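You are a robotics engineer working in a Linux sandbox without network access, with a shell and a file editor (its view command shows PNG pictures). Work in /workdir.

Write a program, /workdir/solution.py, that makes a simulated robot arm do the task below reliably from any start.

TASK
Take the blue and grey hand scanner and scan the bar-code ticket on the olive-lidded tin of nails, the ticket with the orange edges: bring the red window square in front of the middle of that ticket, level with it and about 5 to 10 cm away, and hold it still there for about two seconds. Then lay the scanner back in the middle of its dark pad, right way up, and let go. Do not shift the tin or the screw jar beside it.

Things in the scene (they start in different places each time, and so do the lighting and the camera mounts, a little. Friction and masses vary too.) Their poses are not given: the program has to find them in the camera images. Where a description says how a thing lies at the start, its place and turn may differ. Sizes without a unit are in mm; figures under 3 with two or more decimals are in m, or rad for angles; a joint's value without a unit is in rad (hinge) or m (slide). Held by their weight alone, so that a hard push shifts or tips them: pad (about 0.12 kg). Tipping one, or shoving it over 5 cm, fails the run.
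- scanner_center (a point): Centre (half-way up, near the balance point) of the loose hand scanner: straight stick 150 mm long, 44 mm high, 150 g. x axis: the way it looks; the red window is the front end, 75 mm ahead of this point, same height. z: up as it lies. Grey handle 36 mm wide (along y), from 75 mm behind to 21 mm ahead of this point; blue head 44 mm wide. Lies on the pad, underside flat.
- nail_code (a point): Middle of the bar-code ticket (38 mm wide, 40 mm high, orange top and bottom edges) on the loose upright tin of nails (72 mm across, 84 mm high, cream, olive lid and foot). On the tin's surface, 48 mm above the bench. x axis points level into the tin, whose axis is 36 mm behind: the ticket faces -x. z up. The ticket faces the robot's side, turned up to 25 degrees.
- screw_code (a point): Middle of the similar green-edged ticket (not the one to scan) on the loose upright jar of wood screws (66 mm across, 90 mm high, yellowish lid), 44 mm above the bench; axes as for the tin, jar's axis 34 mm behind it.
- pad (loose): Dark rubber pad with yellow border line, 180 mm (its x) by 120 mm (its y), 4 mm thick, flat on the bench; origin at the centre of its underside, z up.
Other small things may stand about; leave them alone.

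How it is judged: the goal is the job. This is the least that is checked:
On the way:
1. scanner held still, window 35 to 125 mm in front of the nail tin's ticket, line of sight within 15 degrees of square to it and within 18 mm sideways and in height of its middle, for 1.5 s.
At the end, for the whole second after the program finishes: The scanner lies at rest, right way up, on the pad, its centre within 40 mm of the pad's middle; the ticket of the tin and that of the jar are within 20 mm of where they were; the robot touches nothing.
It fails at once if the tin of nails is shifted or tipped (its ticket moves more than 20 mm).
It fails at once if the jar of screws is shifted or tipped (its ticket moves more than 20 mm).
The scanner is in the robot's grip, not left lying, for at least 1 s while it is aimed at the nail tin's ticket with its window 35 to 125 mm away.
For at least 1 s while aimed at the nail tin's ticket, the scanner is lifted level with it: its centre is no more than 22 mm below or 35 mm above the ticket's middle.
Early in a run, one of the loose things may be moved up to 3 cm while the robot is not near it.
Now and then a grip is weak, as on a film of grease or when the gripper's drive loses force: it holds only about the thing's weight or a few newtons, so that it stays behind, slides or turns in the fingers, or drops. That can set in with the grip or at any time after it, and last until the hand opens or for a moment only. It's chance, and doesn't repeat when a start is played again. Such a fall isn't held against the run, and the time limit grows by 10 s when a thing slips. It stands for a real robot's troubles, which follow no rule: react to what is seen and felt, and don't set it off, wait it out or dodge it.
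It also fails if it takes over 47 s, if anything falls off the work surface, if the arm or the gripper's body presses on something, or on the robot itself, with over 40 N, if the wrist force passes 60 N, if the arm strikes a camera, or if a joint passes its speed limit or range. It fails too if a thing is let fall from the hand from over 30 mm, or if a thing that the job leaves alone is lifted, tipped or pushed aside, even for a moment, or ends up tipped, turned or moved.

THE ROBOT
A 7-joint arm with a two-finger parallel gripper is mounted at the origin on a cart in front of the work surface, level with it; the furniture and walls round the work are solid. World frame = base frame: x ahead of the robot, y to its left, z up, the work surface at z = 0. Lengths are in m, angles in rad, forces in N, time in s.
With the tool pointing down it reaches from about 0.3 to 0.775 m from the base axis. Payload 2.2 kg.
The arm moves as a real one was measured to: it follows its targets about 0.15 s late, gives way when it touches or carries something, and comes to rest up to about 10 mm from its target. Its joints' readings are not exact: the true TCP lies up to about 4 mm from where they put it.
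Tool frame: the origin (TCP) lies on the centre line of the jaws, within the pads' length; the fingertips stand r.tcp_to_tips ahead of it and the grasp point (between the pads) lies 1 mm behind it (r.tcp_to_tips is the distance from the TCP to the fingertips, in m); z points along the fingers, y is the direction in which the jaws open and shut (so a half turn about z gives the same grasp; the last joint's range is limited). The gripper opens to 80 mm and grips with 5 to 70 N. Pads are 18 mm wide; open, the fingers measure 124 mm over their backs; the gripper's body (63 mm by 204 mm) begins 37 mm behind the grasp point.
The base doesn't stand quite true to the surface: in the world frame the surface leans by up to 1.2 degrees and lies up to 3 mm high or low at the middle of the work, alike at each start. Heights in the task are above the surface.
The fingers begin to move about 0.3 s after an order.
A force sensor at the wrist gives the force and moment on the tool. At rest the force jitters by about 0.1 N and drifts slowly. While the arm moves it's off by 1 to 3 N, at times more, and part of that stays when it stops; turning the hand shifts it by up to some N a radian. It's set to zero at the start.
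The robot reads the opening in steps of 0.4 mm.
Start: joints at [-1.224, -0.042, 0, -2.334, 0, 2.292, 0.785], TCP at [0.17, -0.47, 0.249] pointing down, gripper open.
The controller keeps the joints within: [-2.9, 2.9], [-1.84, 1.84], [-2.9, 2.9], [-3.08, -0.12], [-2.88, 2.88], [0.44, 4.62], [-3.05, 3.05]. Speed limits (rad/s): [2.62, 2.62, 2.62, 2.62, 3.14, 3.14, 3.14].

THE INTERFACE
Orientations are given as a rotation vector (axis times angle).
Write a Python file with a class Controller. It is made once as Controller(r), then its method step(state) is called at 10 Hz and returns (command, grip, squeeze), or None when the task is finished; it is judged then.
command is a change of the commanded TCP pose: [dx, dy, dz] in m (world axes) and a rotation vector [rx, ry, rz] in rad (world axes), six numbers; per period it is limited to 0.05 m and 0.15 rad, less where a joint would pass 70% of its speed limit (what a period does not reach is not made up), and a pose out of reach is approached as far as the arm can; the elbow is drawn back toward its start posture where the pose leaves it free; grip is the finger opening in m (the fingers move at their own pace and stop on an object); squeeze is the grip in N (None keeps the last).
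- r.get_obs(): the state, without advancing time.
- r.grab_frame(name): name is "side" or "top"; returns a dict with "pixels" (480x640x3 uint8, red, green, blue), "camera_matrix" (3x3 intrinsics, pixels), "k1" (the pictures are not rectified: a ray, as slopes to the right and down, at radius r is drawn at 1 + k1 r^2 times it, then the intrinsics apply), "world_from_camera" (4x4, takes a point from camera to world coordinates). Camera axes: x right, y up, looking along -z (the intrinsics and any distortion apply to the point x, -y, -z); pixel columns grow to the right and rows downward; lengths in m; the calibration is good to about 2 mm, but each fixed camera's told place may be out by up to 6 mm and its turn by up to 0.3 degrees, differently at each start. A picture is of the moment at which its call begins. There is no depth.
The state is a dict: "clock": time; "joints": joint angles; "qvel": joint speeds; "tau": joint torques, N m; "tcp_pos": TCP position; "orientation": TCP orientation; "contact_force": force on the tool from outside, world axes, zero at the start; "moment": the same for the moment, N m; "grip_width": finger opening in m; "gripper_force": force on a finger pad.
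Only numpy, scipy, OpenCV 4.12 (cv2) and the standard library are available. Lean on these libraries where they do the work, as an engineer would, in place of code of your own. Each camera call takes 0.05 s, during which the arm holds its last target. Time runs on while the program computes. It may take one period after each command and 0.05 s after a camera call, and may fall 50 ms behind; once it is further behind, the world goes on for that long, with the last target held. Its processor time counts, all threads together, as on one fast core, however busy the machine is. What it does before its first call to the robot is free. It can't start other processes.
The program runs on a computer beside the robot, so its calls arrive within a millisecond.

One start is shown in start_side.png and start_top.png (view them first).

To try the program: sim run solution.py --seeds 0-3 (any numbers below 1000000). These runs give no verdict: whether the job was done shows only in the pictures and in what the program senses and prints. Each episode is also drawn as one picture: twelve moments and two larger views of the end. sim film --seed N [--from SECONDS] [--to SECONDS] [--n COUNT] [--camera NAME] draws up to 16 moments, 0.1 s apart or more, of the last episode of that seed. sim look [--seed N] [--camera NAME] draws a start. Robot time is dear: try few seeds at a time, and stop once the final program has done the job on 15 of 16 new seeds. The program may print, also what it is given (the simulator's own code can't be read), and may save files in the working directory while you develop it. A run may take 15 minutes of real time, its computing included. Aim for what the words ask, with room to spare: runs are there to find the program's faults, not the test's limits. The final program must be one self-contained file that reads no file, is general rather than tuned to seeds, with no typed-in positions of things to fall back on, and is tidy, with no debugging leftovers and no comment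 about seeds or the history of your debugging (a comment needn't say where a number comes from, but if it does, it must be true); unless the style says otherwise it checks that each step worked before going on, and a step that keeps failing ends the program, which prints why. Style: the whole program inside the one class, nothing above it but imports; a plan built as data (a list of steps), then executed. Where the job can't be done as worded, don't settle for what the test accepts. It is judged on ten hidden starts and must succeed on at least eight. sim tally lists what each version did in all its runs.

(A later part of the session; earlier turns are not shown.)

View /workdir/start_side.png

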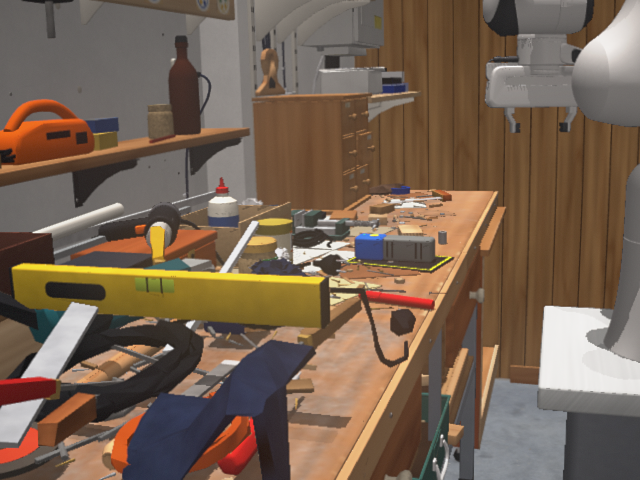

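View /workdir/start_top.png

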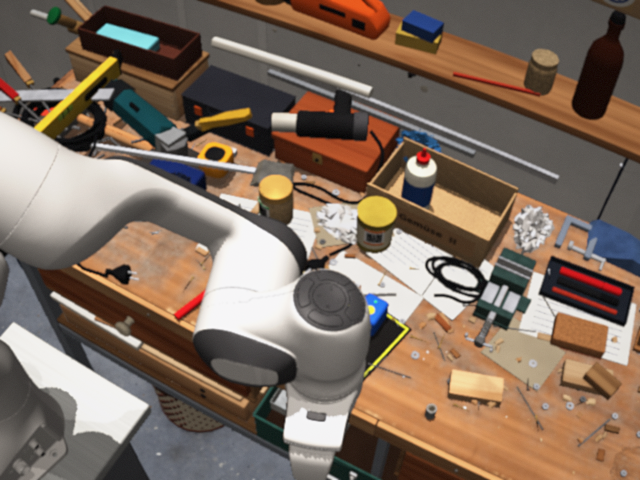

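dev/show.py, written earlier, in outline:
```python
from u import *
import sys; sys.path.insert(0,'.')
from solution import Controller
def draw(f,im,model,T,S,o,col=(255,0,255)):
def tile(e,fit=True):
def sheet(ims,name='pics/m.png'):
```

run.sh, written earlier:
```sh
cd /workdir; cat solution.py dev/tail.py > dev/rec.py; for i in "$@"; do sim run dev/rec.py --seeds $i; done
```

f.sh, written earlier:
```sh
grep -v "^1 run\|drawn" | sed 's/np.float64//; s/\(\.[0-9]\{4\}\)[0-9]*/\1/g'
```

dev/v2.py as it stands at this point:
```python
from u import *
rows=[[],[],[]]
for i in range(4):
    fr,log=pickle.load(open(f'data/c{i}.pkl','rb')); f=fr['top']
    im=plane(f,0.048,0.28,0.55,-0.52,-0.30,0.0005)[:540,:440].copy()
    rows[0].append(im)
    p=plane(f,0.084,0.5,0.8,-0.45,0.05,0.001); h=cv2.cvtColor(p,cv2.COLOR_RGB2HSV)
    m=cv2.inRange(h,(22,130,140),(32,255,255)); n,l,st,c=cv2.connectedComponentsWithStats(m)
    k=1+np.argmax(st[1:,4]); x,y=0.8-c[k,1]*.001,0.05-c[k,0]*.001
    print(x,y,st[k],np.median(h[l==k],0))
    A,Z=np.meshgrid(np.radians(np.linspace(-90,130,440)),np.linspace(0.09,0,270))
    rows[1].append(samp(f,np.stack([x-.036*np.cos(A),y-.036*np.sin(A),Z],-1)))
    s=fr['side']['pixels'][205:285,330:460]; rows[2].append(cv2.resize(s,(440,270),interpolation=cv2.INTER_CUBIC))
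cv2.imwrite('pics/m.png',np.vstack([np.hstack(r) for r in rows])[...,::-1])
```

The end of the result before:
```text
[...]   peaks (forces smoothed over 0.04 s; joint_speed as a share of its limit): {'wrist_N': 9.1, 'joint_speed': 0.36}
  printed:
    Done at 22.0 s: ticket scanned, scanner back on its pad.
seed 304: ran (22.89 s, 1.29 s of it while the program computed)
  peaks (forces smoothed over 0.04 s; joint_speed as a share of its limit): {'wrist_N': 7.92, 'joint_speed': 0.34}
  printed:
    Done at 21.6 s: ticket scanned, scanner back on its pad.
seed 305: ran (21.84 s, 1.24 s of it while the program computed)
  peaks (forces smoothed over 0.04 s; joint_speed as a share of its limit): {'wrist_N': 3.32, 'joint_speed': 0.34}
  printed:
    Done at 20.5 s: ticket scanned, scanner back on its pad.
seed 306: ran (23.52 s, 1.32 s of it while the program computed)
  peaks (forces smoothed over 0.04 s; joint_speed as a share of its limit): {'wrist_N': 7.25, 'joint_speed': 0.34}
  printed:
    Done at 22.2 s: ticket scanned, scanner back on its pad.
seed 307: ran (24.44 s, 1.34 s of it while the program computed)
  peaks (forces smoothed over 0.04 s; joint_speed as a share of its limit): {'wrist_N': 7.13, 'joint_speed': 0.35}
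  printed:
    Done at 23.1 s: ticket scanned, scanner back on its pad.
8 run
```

```bash
cd /workdir; bash dev/run.sh 305 | bash dev/f.sh | grep "peaks\|rec\|offset\|error"; python3 - <<'E'
import sys; sys.path.insert(0,'dev')
from show import *
for i in (24,13,14,15,16,17,21,22):
    rec,log=load(i)
    k=[j for j in range(1,len(log)) if log[j][2]>0 and log[j-1][2]==0][-1]
    g=[e for e in rec if e['who'].startswith('grasp')][-1]
    print(i,'grasp z %.4f'%g['hand'][2,3],'z',[round(l[0]['tcp_pos'][2]*1e3,1) for l in log[k-8:k+7:2]],'F',[round(float(l[0]['contact_force'][2]),1) for l in log[k-14:k+7:2]])
E
```

```text
  peaks (forces smoothed over 0.04 s; joint_speed as a share of its limit): {'wrist_N': 6.76, 'joint_speed': 0.34}
      error 11.5 [-0.003  -0.0004  0.0017 -0.0057  0.0113  0.0014]
      offset 0.0025
    rec 24
24 grasp z 0.0271 z [np.float64(42.1), np.float64(41.0), np.float64(36.8), np.float64(31.9), np.float64(27.2), np.float64(27.2), np.float64(26.3), np.float64(23.7)] F [-1.3, -1.4, -1.5, -1.6, -1.2, -2.1, -1.2, 9.0, 4.5, 0.1, -0.0]
13 grasp z 0.0270 z [np.float64(39.9), np.float64(39.9), np.float64(39.6), np.float64(36.7), np.float64(32.4), np.float64(32.4), np.float64(31.8), np.float64(30.2)] F [-2.9, -1.4, -1.3, -2.1, -2.1, -1.9, -1.6, 2.9, 3.4, 0.2, -0.2]
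14 grasp z 0.0278 z [np.float64(39.9), np.float64(39.8), np.float64(37.2), np.float64(33.0), np.float64(28.0), np.float64(28.1), np.float64(27.4), np.float64(25.4)] F [-1.8, -1.2, -1.9, -2.0, -1.7, -1.1, -1.6, 26.4, 3.8, -0.1, -0.6]
15 grasp z 0.0268 z [np.float64(39.1), np.float64(38.6), np.float64(35.5), np.float64(31.4), np.float64(26.6), np.float64(26.6), np.float64(25.9), np.float64(24.1)] F [-1.7, -1.5, -1.3, -1.6, -1.3, -1.3, -1.2, 20.3, 3.5, 0.1, -0.0]
16 grasp z 0.0270 z [np.float64(39.9), np.float64(38.3), np.float64(34.4), np.float64(29.7), np.float64(27.1), np.float64(27.0), np.float64(25.7), np.float64(21.8)] F [-1.5, -1.7, -1.5, -1.7, -1.9, -1.6, -2.1, 2.5, 5.4, 0.8, 0.2]
17 grasp z 0.0272 z [np.float64(39.1), np.float64(38.7), np.float64(35.9), np.float64(31.8), np.float64(27.4), np.float64(27.4), np.float64(26.3), np.float64(23.3)] F [-0.8, -1.8, -1.3, -1.3, -1.1, -1.3, -0.3, 7.2, 5.1, 0.2, -0.1]
21 grasp z 0.0271 z [np.float64(42.5), np.float64(40.5), np.float64(36.7), np.float64(32.0), np.float64(26.9), np.float64(27.1), np.float64(26.1), np.float64(23.4)] F [-1.5, -1.5, -1.4, -1.4, -1.2, -1.7, -1.2, 14.0, 4.7, 0.1, -0.2]
22 grasp z 0.0268 z [np.float64(41.4), np.float64(40.8), np.float64(36.8), np.float64(31.7), np.float64(26.8), np.float64(26.9), np.float64(25.8), np.float64(22.9)] F [-1.1, -1.4, -1.1, -1.2, -0.7, -1.0, -1.5, 10.0, 4.8, -0.4, -0.4]
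```

```bash
cd /workdir; sim run solution.py --seeds 308-315 | grep -v drawn; python3 - <<'E'
import cv2,glob,numpy as np
ims=[]
for s in range(300,316):
    f=sorted(glob.glob(f'pics/film_*_{s}.png'),key=lambda n:int(n.split('_')[1]))[0]; im=cv2.imread(f)[675+110:675+400,190:490]
    im=cv2.resize(im,None,fx=1.5,fy=1.5); cv2.putText(im,str(s),(5,25),0,.9,(255,255,255),2); ims.append(im)
cv2.imwrite('pics/m.png',np.vstack([np.hstack(ims[i:i+4]) for i in range(0,16,4)]))
E
```

View /workdir/pics/m.png

```text
seed 308: ran (22.74 s, 1.54 s of it while the program computed)
  peaks (forces smoothed over 0.04 s; joint_speed as a share of its limit): {'wrist_N': 8.55, 'joint_speed': 0.34}
  printed:
    Done at 21.4 s: ticket scanned, scanner back on its pad.
seed 309: ran (25.76 s, 1.36 s of it while the program computed)
  peaks (forces smoothed over 0.04 s; joint_speed as a share of its limit): {'wrist_N': 8.03, 'joint_speed': 0.38}
  printed:
    Done at 24.5 s: ticket scanned, scanner back on its pad.
seed 310: ran (23.39 s, 1.29 s of it while the program computed)
  peaks (forces smoothed over 0.04 s; joint_speed as a share of its limit): {'wrist_N': 8.45, 'joint_speed': 0.34}
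  printed:
    Done at 22.1 s: ticket scanned, scanner back on its pad.
seed 311: ran (25.53 s, 1.23 s of it while the program computed)
  peaks (forces smoothed over 0.04 s; joint_speed as a share of its limit): {'wrist_N': 8.92, 'joint_speed': 0.36}
  printed:
    Done at 24.2 s: ticket scanned, scanner back on its pad.
seed 312: ran (24.01 s, 1.11 s of it while the program computed)
  peaks (forces smoothed over 0.04 s; joint_speed as a share of its limit): {'wrist_N': 7.41, 'joint_speed': 0.37}
  printed:
    Done at 22.7 s: ticket scanned, scanner back on its pad.
seed 313: ran (22.48 s, 1.28 s of it while the program computed)
  peaks (forces smoothed over 0.04 s; joint_speed as a share of its limit): {'wrist_N': 7.06, 'joint_speed': 0.34}
  printed:
    Done at 21.2 s: ticket scanned, scanner back on its pad.
seed 314: ran (22.29 s, 1.49 s of it while the program computed)
  peaks (forces smoothed over 0.04 s; joint_speed as a share of its limit): {'wrist_N': 7.77, 'joint_speed': 0.34}
  printed:
    Done at 21.0 s: ticket scanned, scanner back on its pad.
seed 315: ran (23.02 s, 1.32 s of it while the program computed)
  peaks (forces smoothed over 0.04 s; joint_speed as a share of its limit): {'wrist_N': 6.35, 'joint_speed': 0.34}
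  printed:
    Done at 21.7 s: ticket scanned, scanner back on its pad.
8 run
```

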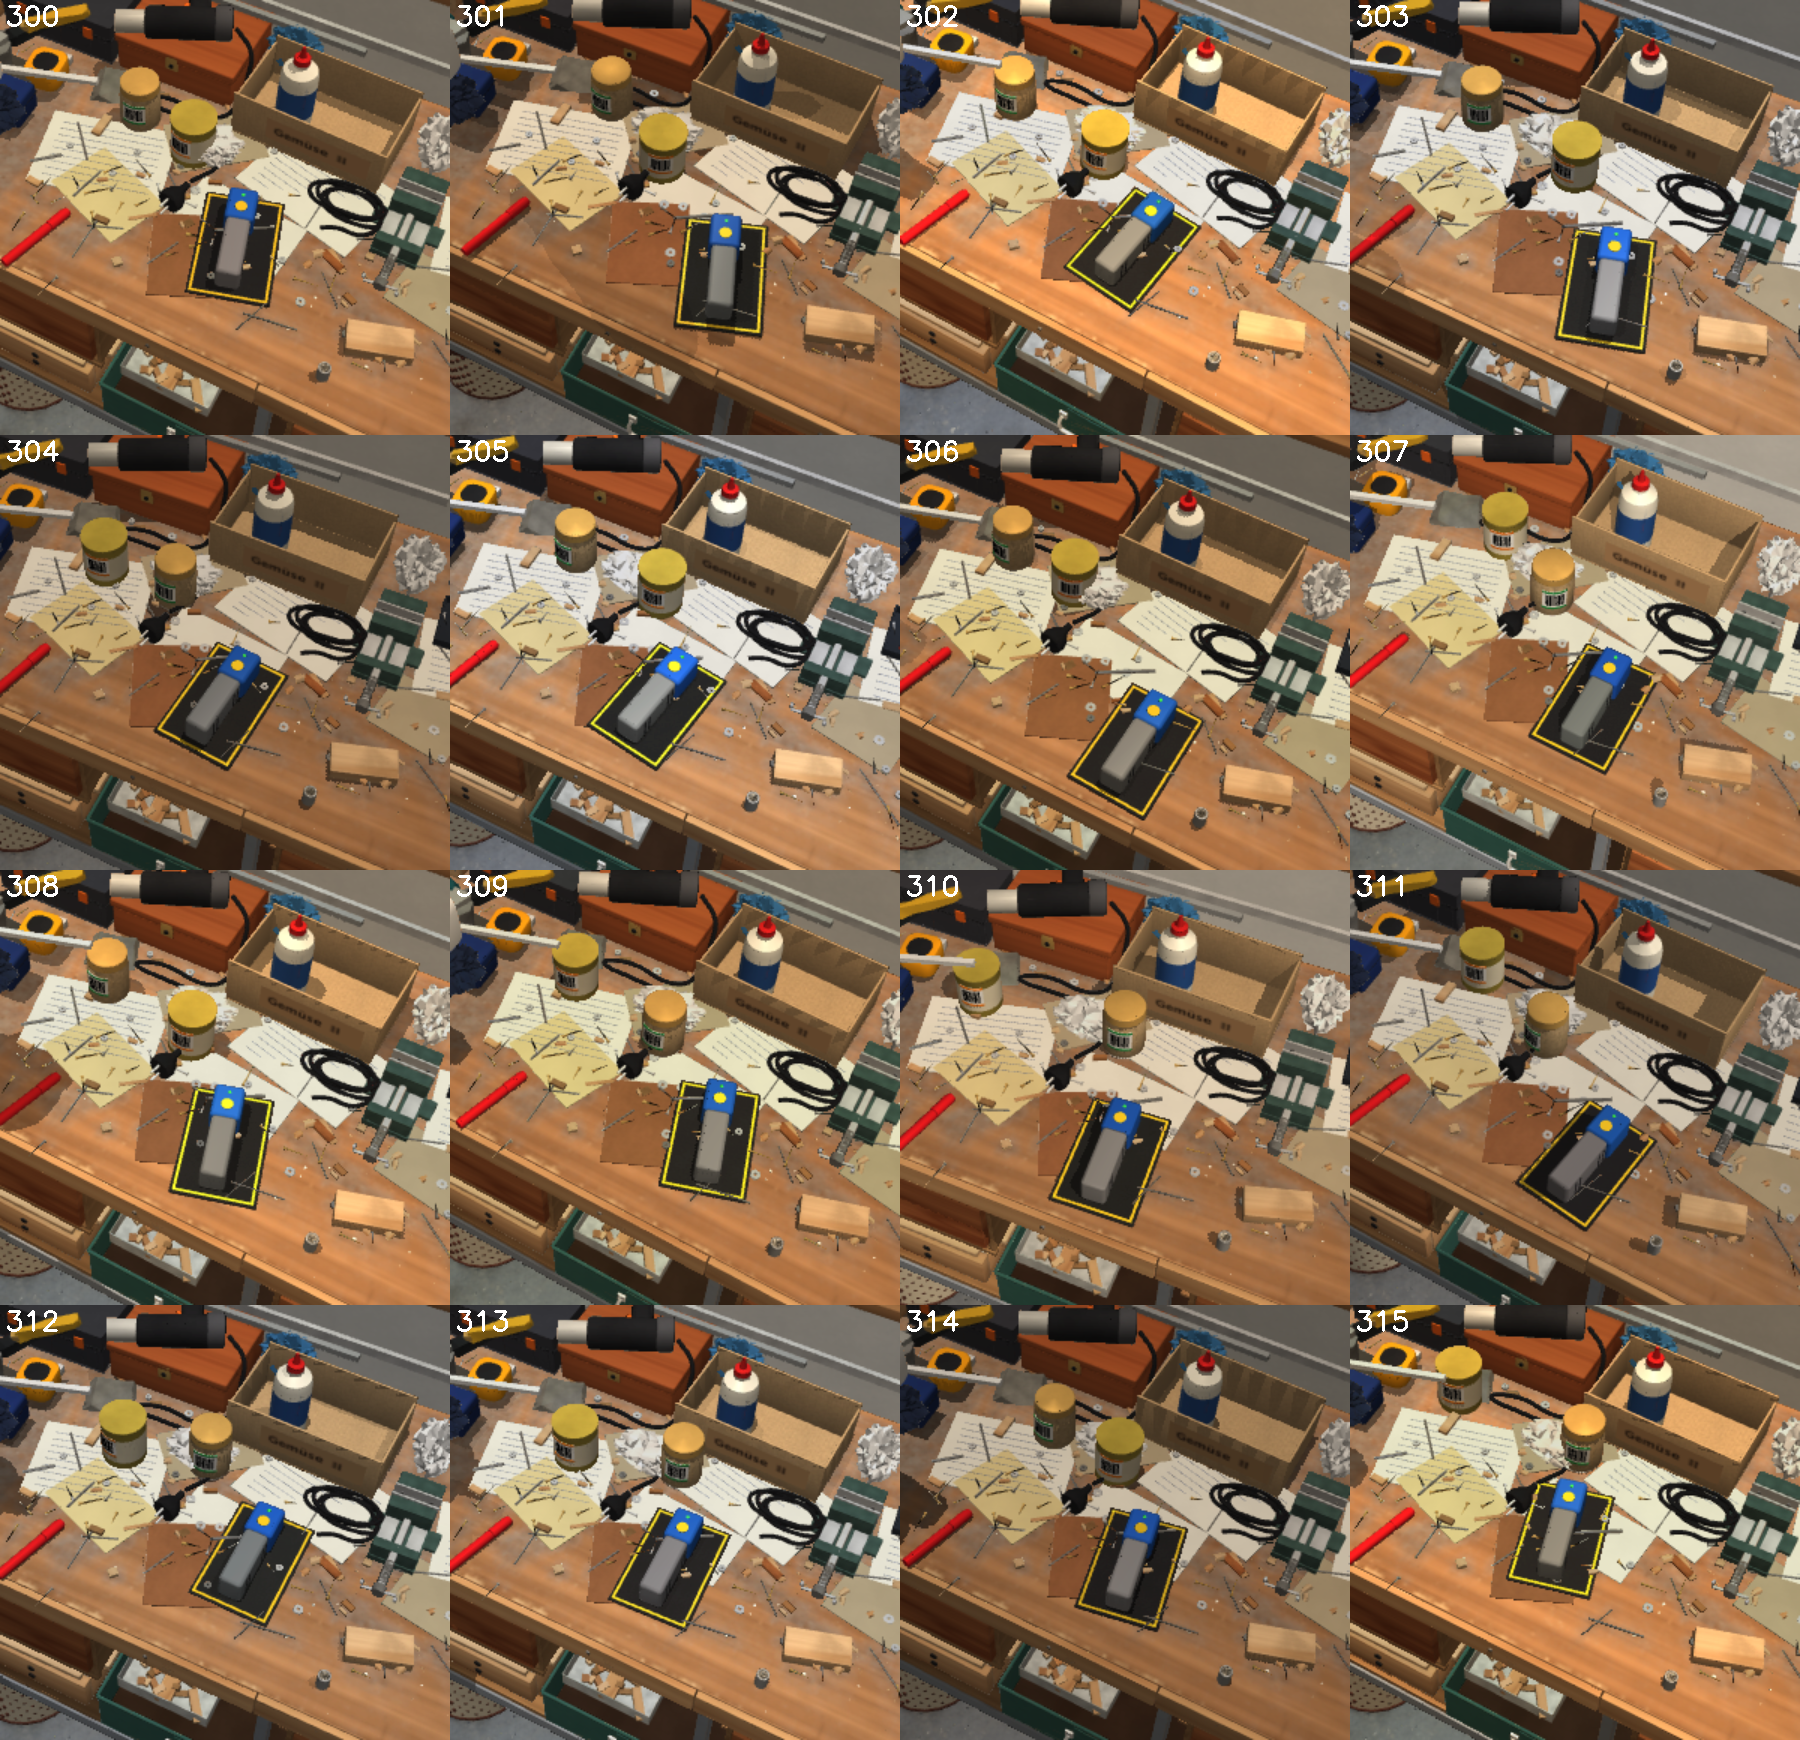

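```bash
cd /workdir; for a in "312 top" "312 side" "308 top" "308 side"; do set -- $a; sim film --seed $1 --from 12.3 --to 14 --n 2 --camera $2; done | cut -d' ' -f2 > f.txt; python3 - <<'E'
import cv2,numpy as np
ims=[cv2.imread(f.strip()) for f in open('f.txt')]; print([i.shape for i in ims])
cv2.imwrite('pics/m.png',cv2.resize(np.vstack(ims),None,fx=1.3,fy=1.3))
E
rm f.txt log1.txt; sim tally | tail -25; grep -n "#D\|seed" solution.py; grep -n print solution.py; python3 -m pyflakes solution.py 2>&1 | head -3; sed -n 425,470p solution.py
```

View /workdir/pics/m.png

```text
[(450, 1200, 3), (450, 1200, 3), (450, 1200, 3), (450, 1200, 3)]
versions 1-3: 7 runs
version 4, dev/rec.py: 4 runs, on seeds 0,2-4; peak wrist force 8 N, highest fall 0 mm, largest shift of a thing to be left alone 0 mm
version 5, dev/rec.py: 6 runs, on seeds 0,5-9; peak wrist force 8 N, highest fall 0 mm, largest shift of a thing to be left alone 0 mm
version 6, dev/rec.py: 6 runs, on seeds 5,7,10-13; peak wrist force 10 N, highest fall 0 mm, largest shift of a thing to be left alone 0 mm
version 7, dev/recdrop.py: 1 runs, on seeds 0; peak wrist force 12 N, highest fall 18 mm, largest shift of a thing to be left alone 0 mm
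version 8, dev/recdrop.py: 1 runs, on seeds 1; peak wrist force 8 N, highest fall 13 mm, largest shift of a thing to be left alone 0 mm
version 9, dev/recdrop.py: 1 runs, on seeds 11; peak wrist force 8 N, highest fall 5 mm, largest shift of a thing to be left alone 0 mm
version 10, solution.py: 8 runs, on seeds 100-107; peak wrist force 10 N, highest fall 0 mm, largest shift of a thing to be left alone 0 mm
version 11, dev/rec.py: 2 runs, on seeds 100,103; peak wrist force 9 N, highest fall 0 mm, largest shift of a thing to be left alone 0 mm
version 12, solution.py: 8 runs, on seeds 200-207; peak wrist force 9 N, highest fall 0 mm, largest shift of a thing to be left alone 0 mm
version 13, dev/rec.py: 1 runs, on seeds 205; peak wrist force 8 N, highest fall 0 mm, largest shift of a thing to be left alone 0 mm
version 14, solution.py as it stands: 17 runs, on seeds 205,300-315; peak wrist force 9 N, highest fall 0 mm, largest shift of a thing to be left alone 0 mm
version 15, dev/rec.py: 1 runs, on seeds 305; peak wrist force 7 N, highest fall 0 mm, largest shift of a thing to be left alone 0 mm
100:                print(f"{self.state['clock']:.1f} s, {step['name']}: {trouble}")
103:                    print(f"Giving up: '{step['name']}' keeps failing ({trouble}).")
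106:                    print(f"Giving up: no time for another try ({trouble}).")
109:        print(f"Done at {self.state['clock']:.1f} s: ticket scanned, scanner back on its pad.")
        """Start from the yellow button on the blue head, then turn the model about it."""
        model = self.scanner_from_above()
        button = (top["yellow"] > 0.6) & (cv2.blur(top["blue"], (17, 17)) > 0.3)
        _, _, stats, centres = cv2.connectedComponentsWithStats(button.astype(np.uint8))
        found = []
        for centre in centres[1:][stats[1:, cv2.CC_STAT_AREA] > 25]:
            point = self.back_project(top, centre, self.LYING_HEIGHT + self.BUTTON[2])
            turns = np.array([self.pose(point, yaw) for yaw in np.radians(np.arange(0, 360, 4))]) @ self.pose(-self.BUTTON)
            guess = turns[np.argmax(self.agreement(top, model, turns))]
            found.append(self.fit(top, model, guess, x=(0.004, 0.002), y=(0.004, 0.002), yaw=(0.06, 0.03)))
        return max(found, key=lambda match: match[1], default=(None, 0.0))

    def fit_lying(self, side, guess):
        return self.fit(side, self.scanner_under_hand(side, guess), guess, x=(0.028, 0.002), z=(0.021, 0.0015))

    def fit_held(self, side, guess):
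        """The ways in which the scanner can slip between the fingers all show in the side camera."""
        model = self.scanner_under_hand(side, guess)
        return self.fit(side, model, guess, x=(0.021, 0.003), z=(0.0275, 0.0025), pitch=(0.48, 0.06))

    def fit_handle(self, top, guess):
        """The rim of the top face joins the model: lit, it is plainer than the silhouette."""
        model = self.scanner_under_hand(top, guess)
        if len(model.get("grey", ())) < 12:
            return guess, 0.0
        rim = self.line([0, 0.0165, 0.0205], [-0.073, 0.0165, 0.0205], [-0.073, -0.0165, 0.0205], [0, -0.0165, 0.0205])
        rim = rim[~self.behind_hand(rim.mean(axis=1), np.linalg.solve(guess, [*self.eyes["top"], 1])[:3])]
        model["edges"] = np.concatenate([model["edges"], rim])
        return self.fit(top, model, guess, x=(0.008, 0.002), y=(0.018, 0.002))

    def find_pad(self, top, near):
        return self.fit(top, self.pad_model(), near, x=(0.048, 0.006), y=(0.048, 0.006), yaw=(0.6, 0.075))

    def find_pot(self, top, pot):
        """The tin or the jar: pose on the bench under its axis, with x pointing into its ticket."""
        cell = 0.004
        xs, ys = np.arange(0.3, 0.82, cell), np.arange(-0.6, 0.3, cell)
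        places = self.grid(xs, ys, [pot["height"]]).reshape(len(xs), len(ys), 3)
        plan_view = self.sample(top["amber"], self.project(top, places))
        reach = np.hypot(*np.mgrid[-13:14, -13:14]) * cell / pot["lid_radius"]
        disc, rim = reach < 0.95, (reach > 1.1) & (reach < 1.4)
        response = cv2.filter2D(plan_view, -1, disc / disc.sum() - 0.6 * rim / rim.sum())
        peaks = np.argwhere(response == cv2.dilate(response, np.ones((15, 15))))
        found = []
        for row, column in peaks[np.argsort(-response[tuple(peaks.T)])[:5]]:
            guess = self.pose([xs[row], ys[column], 0])
```

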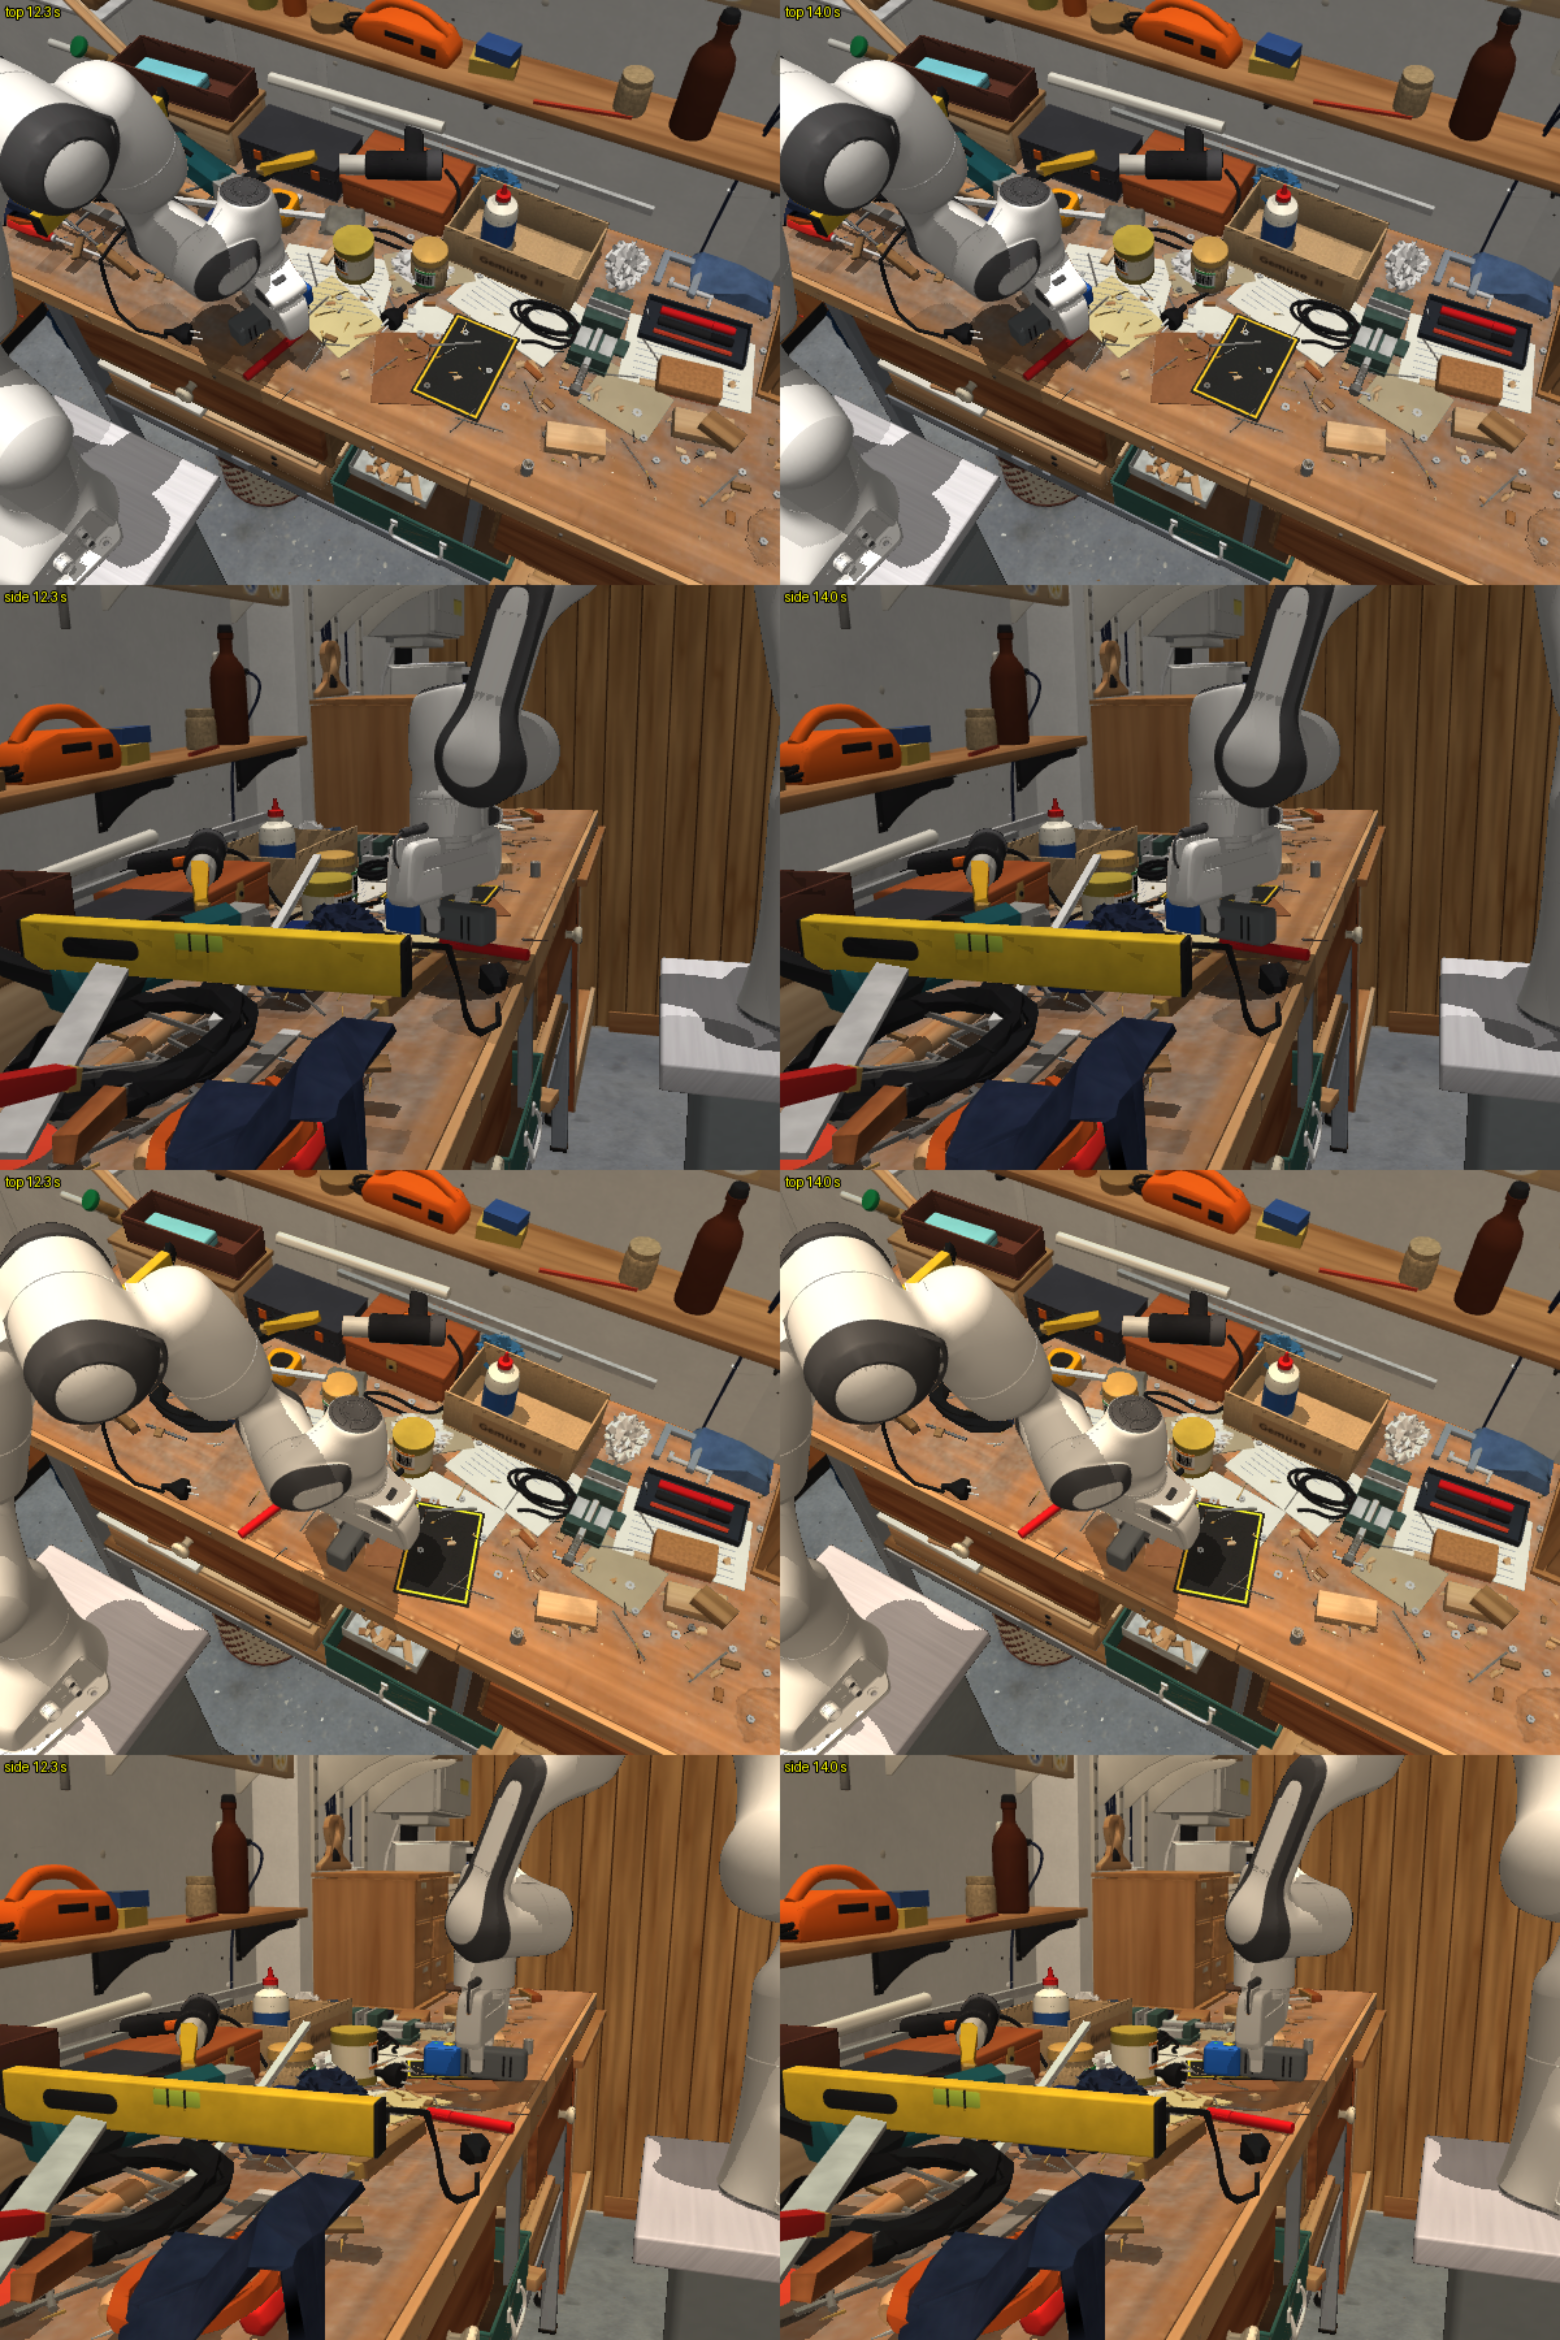

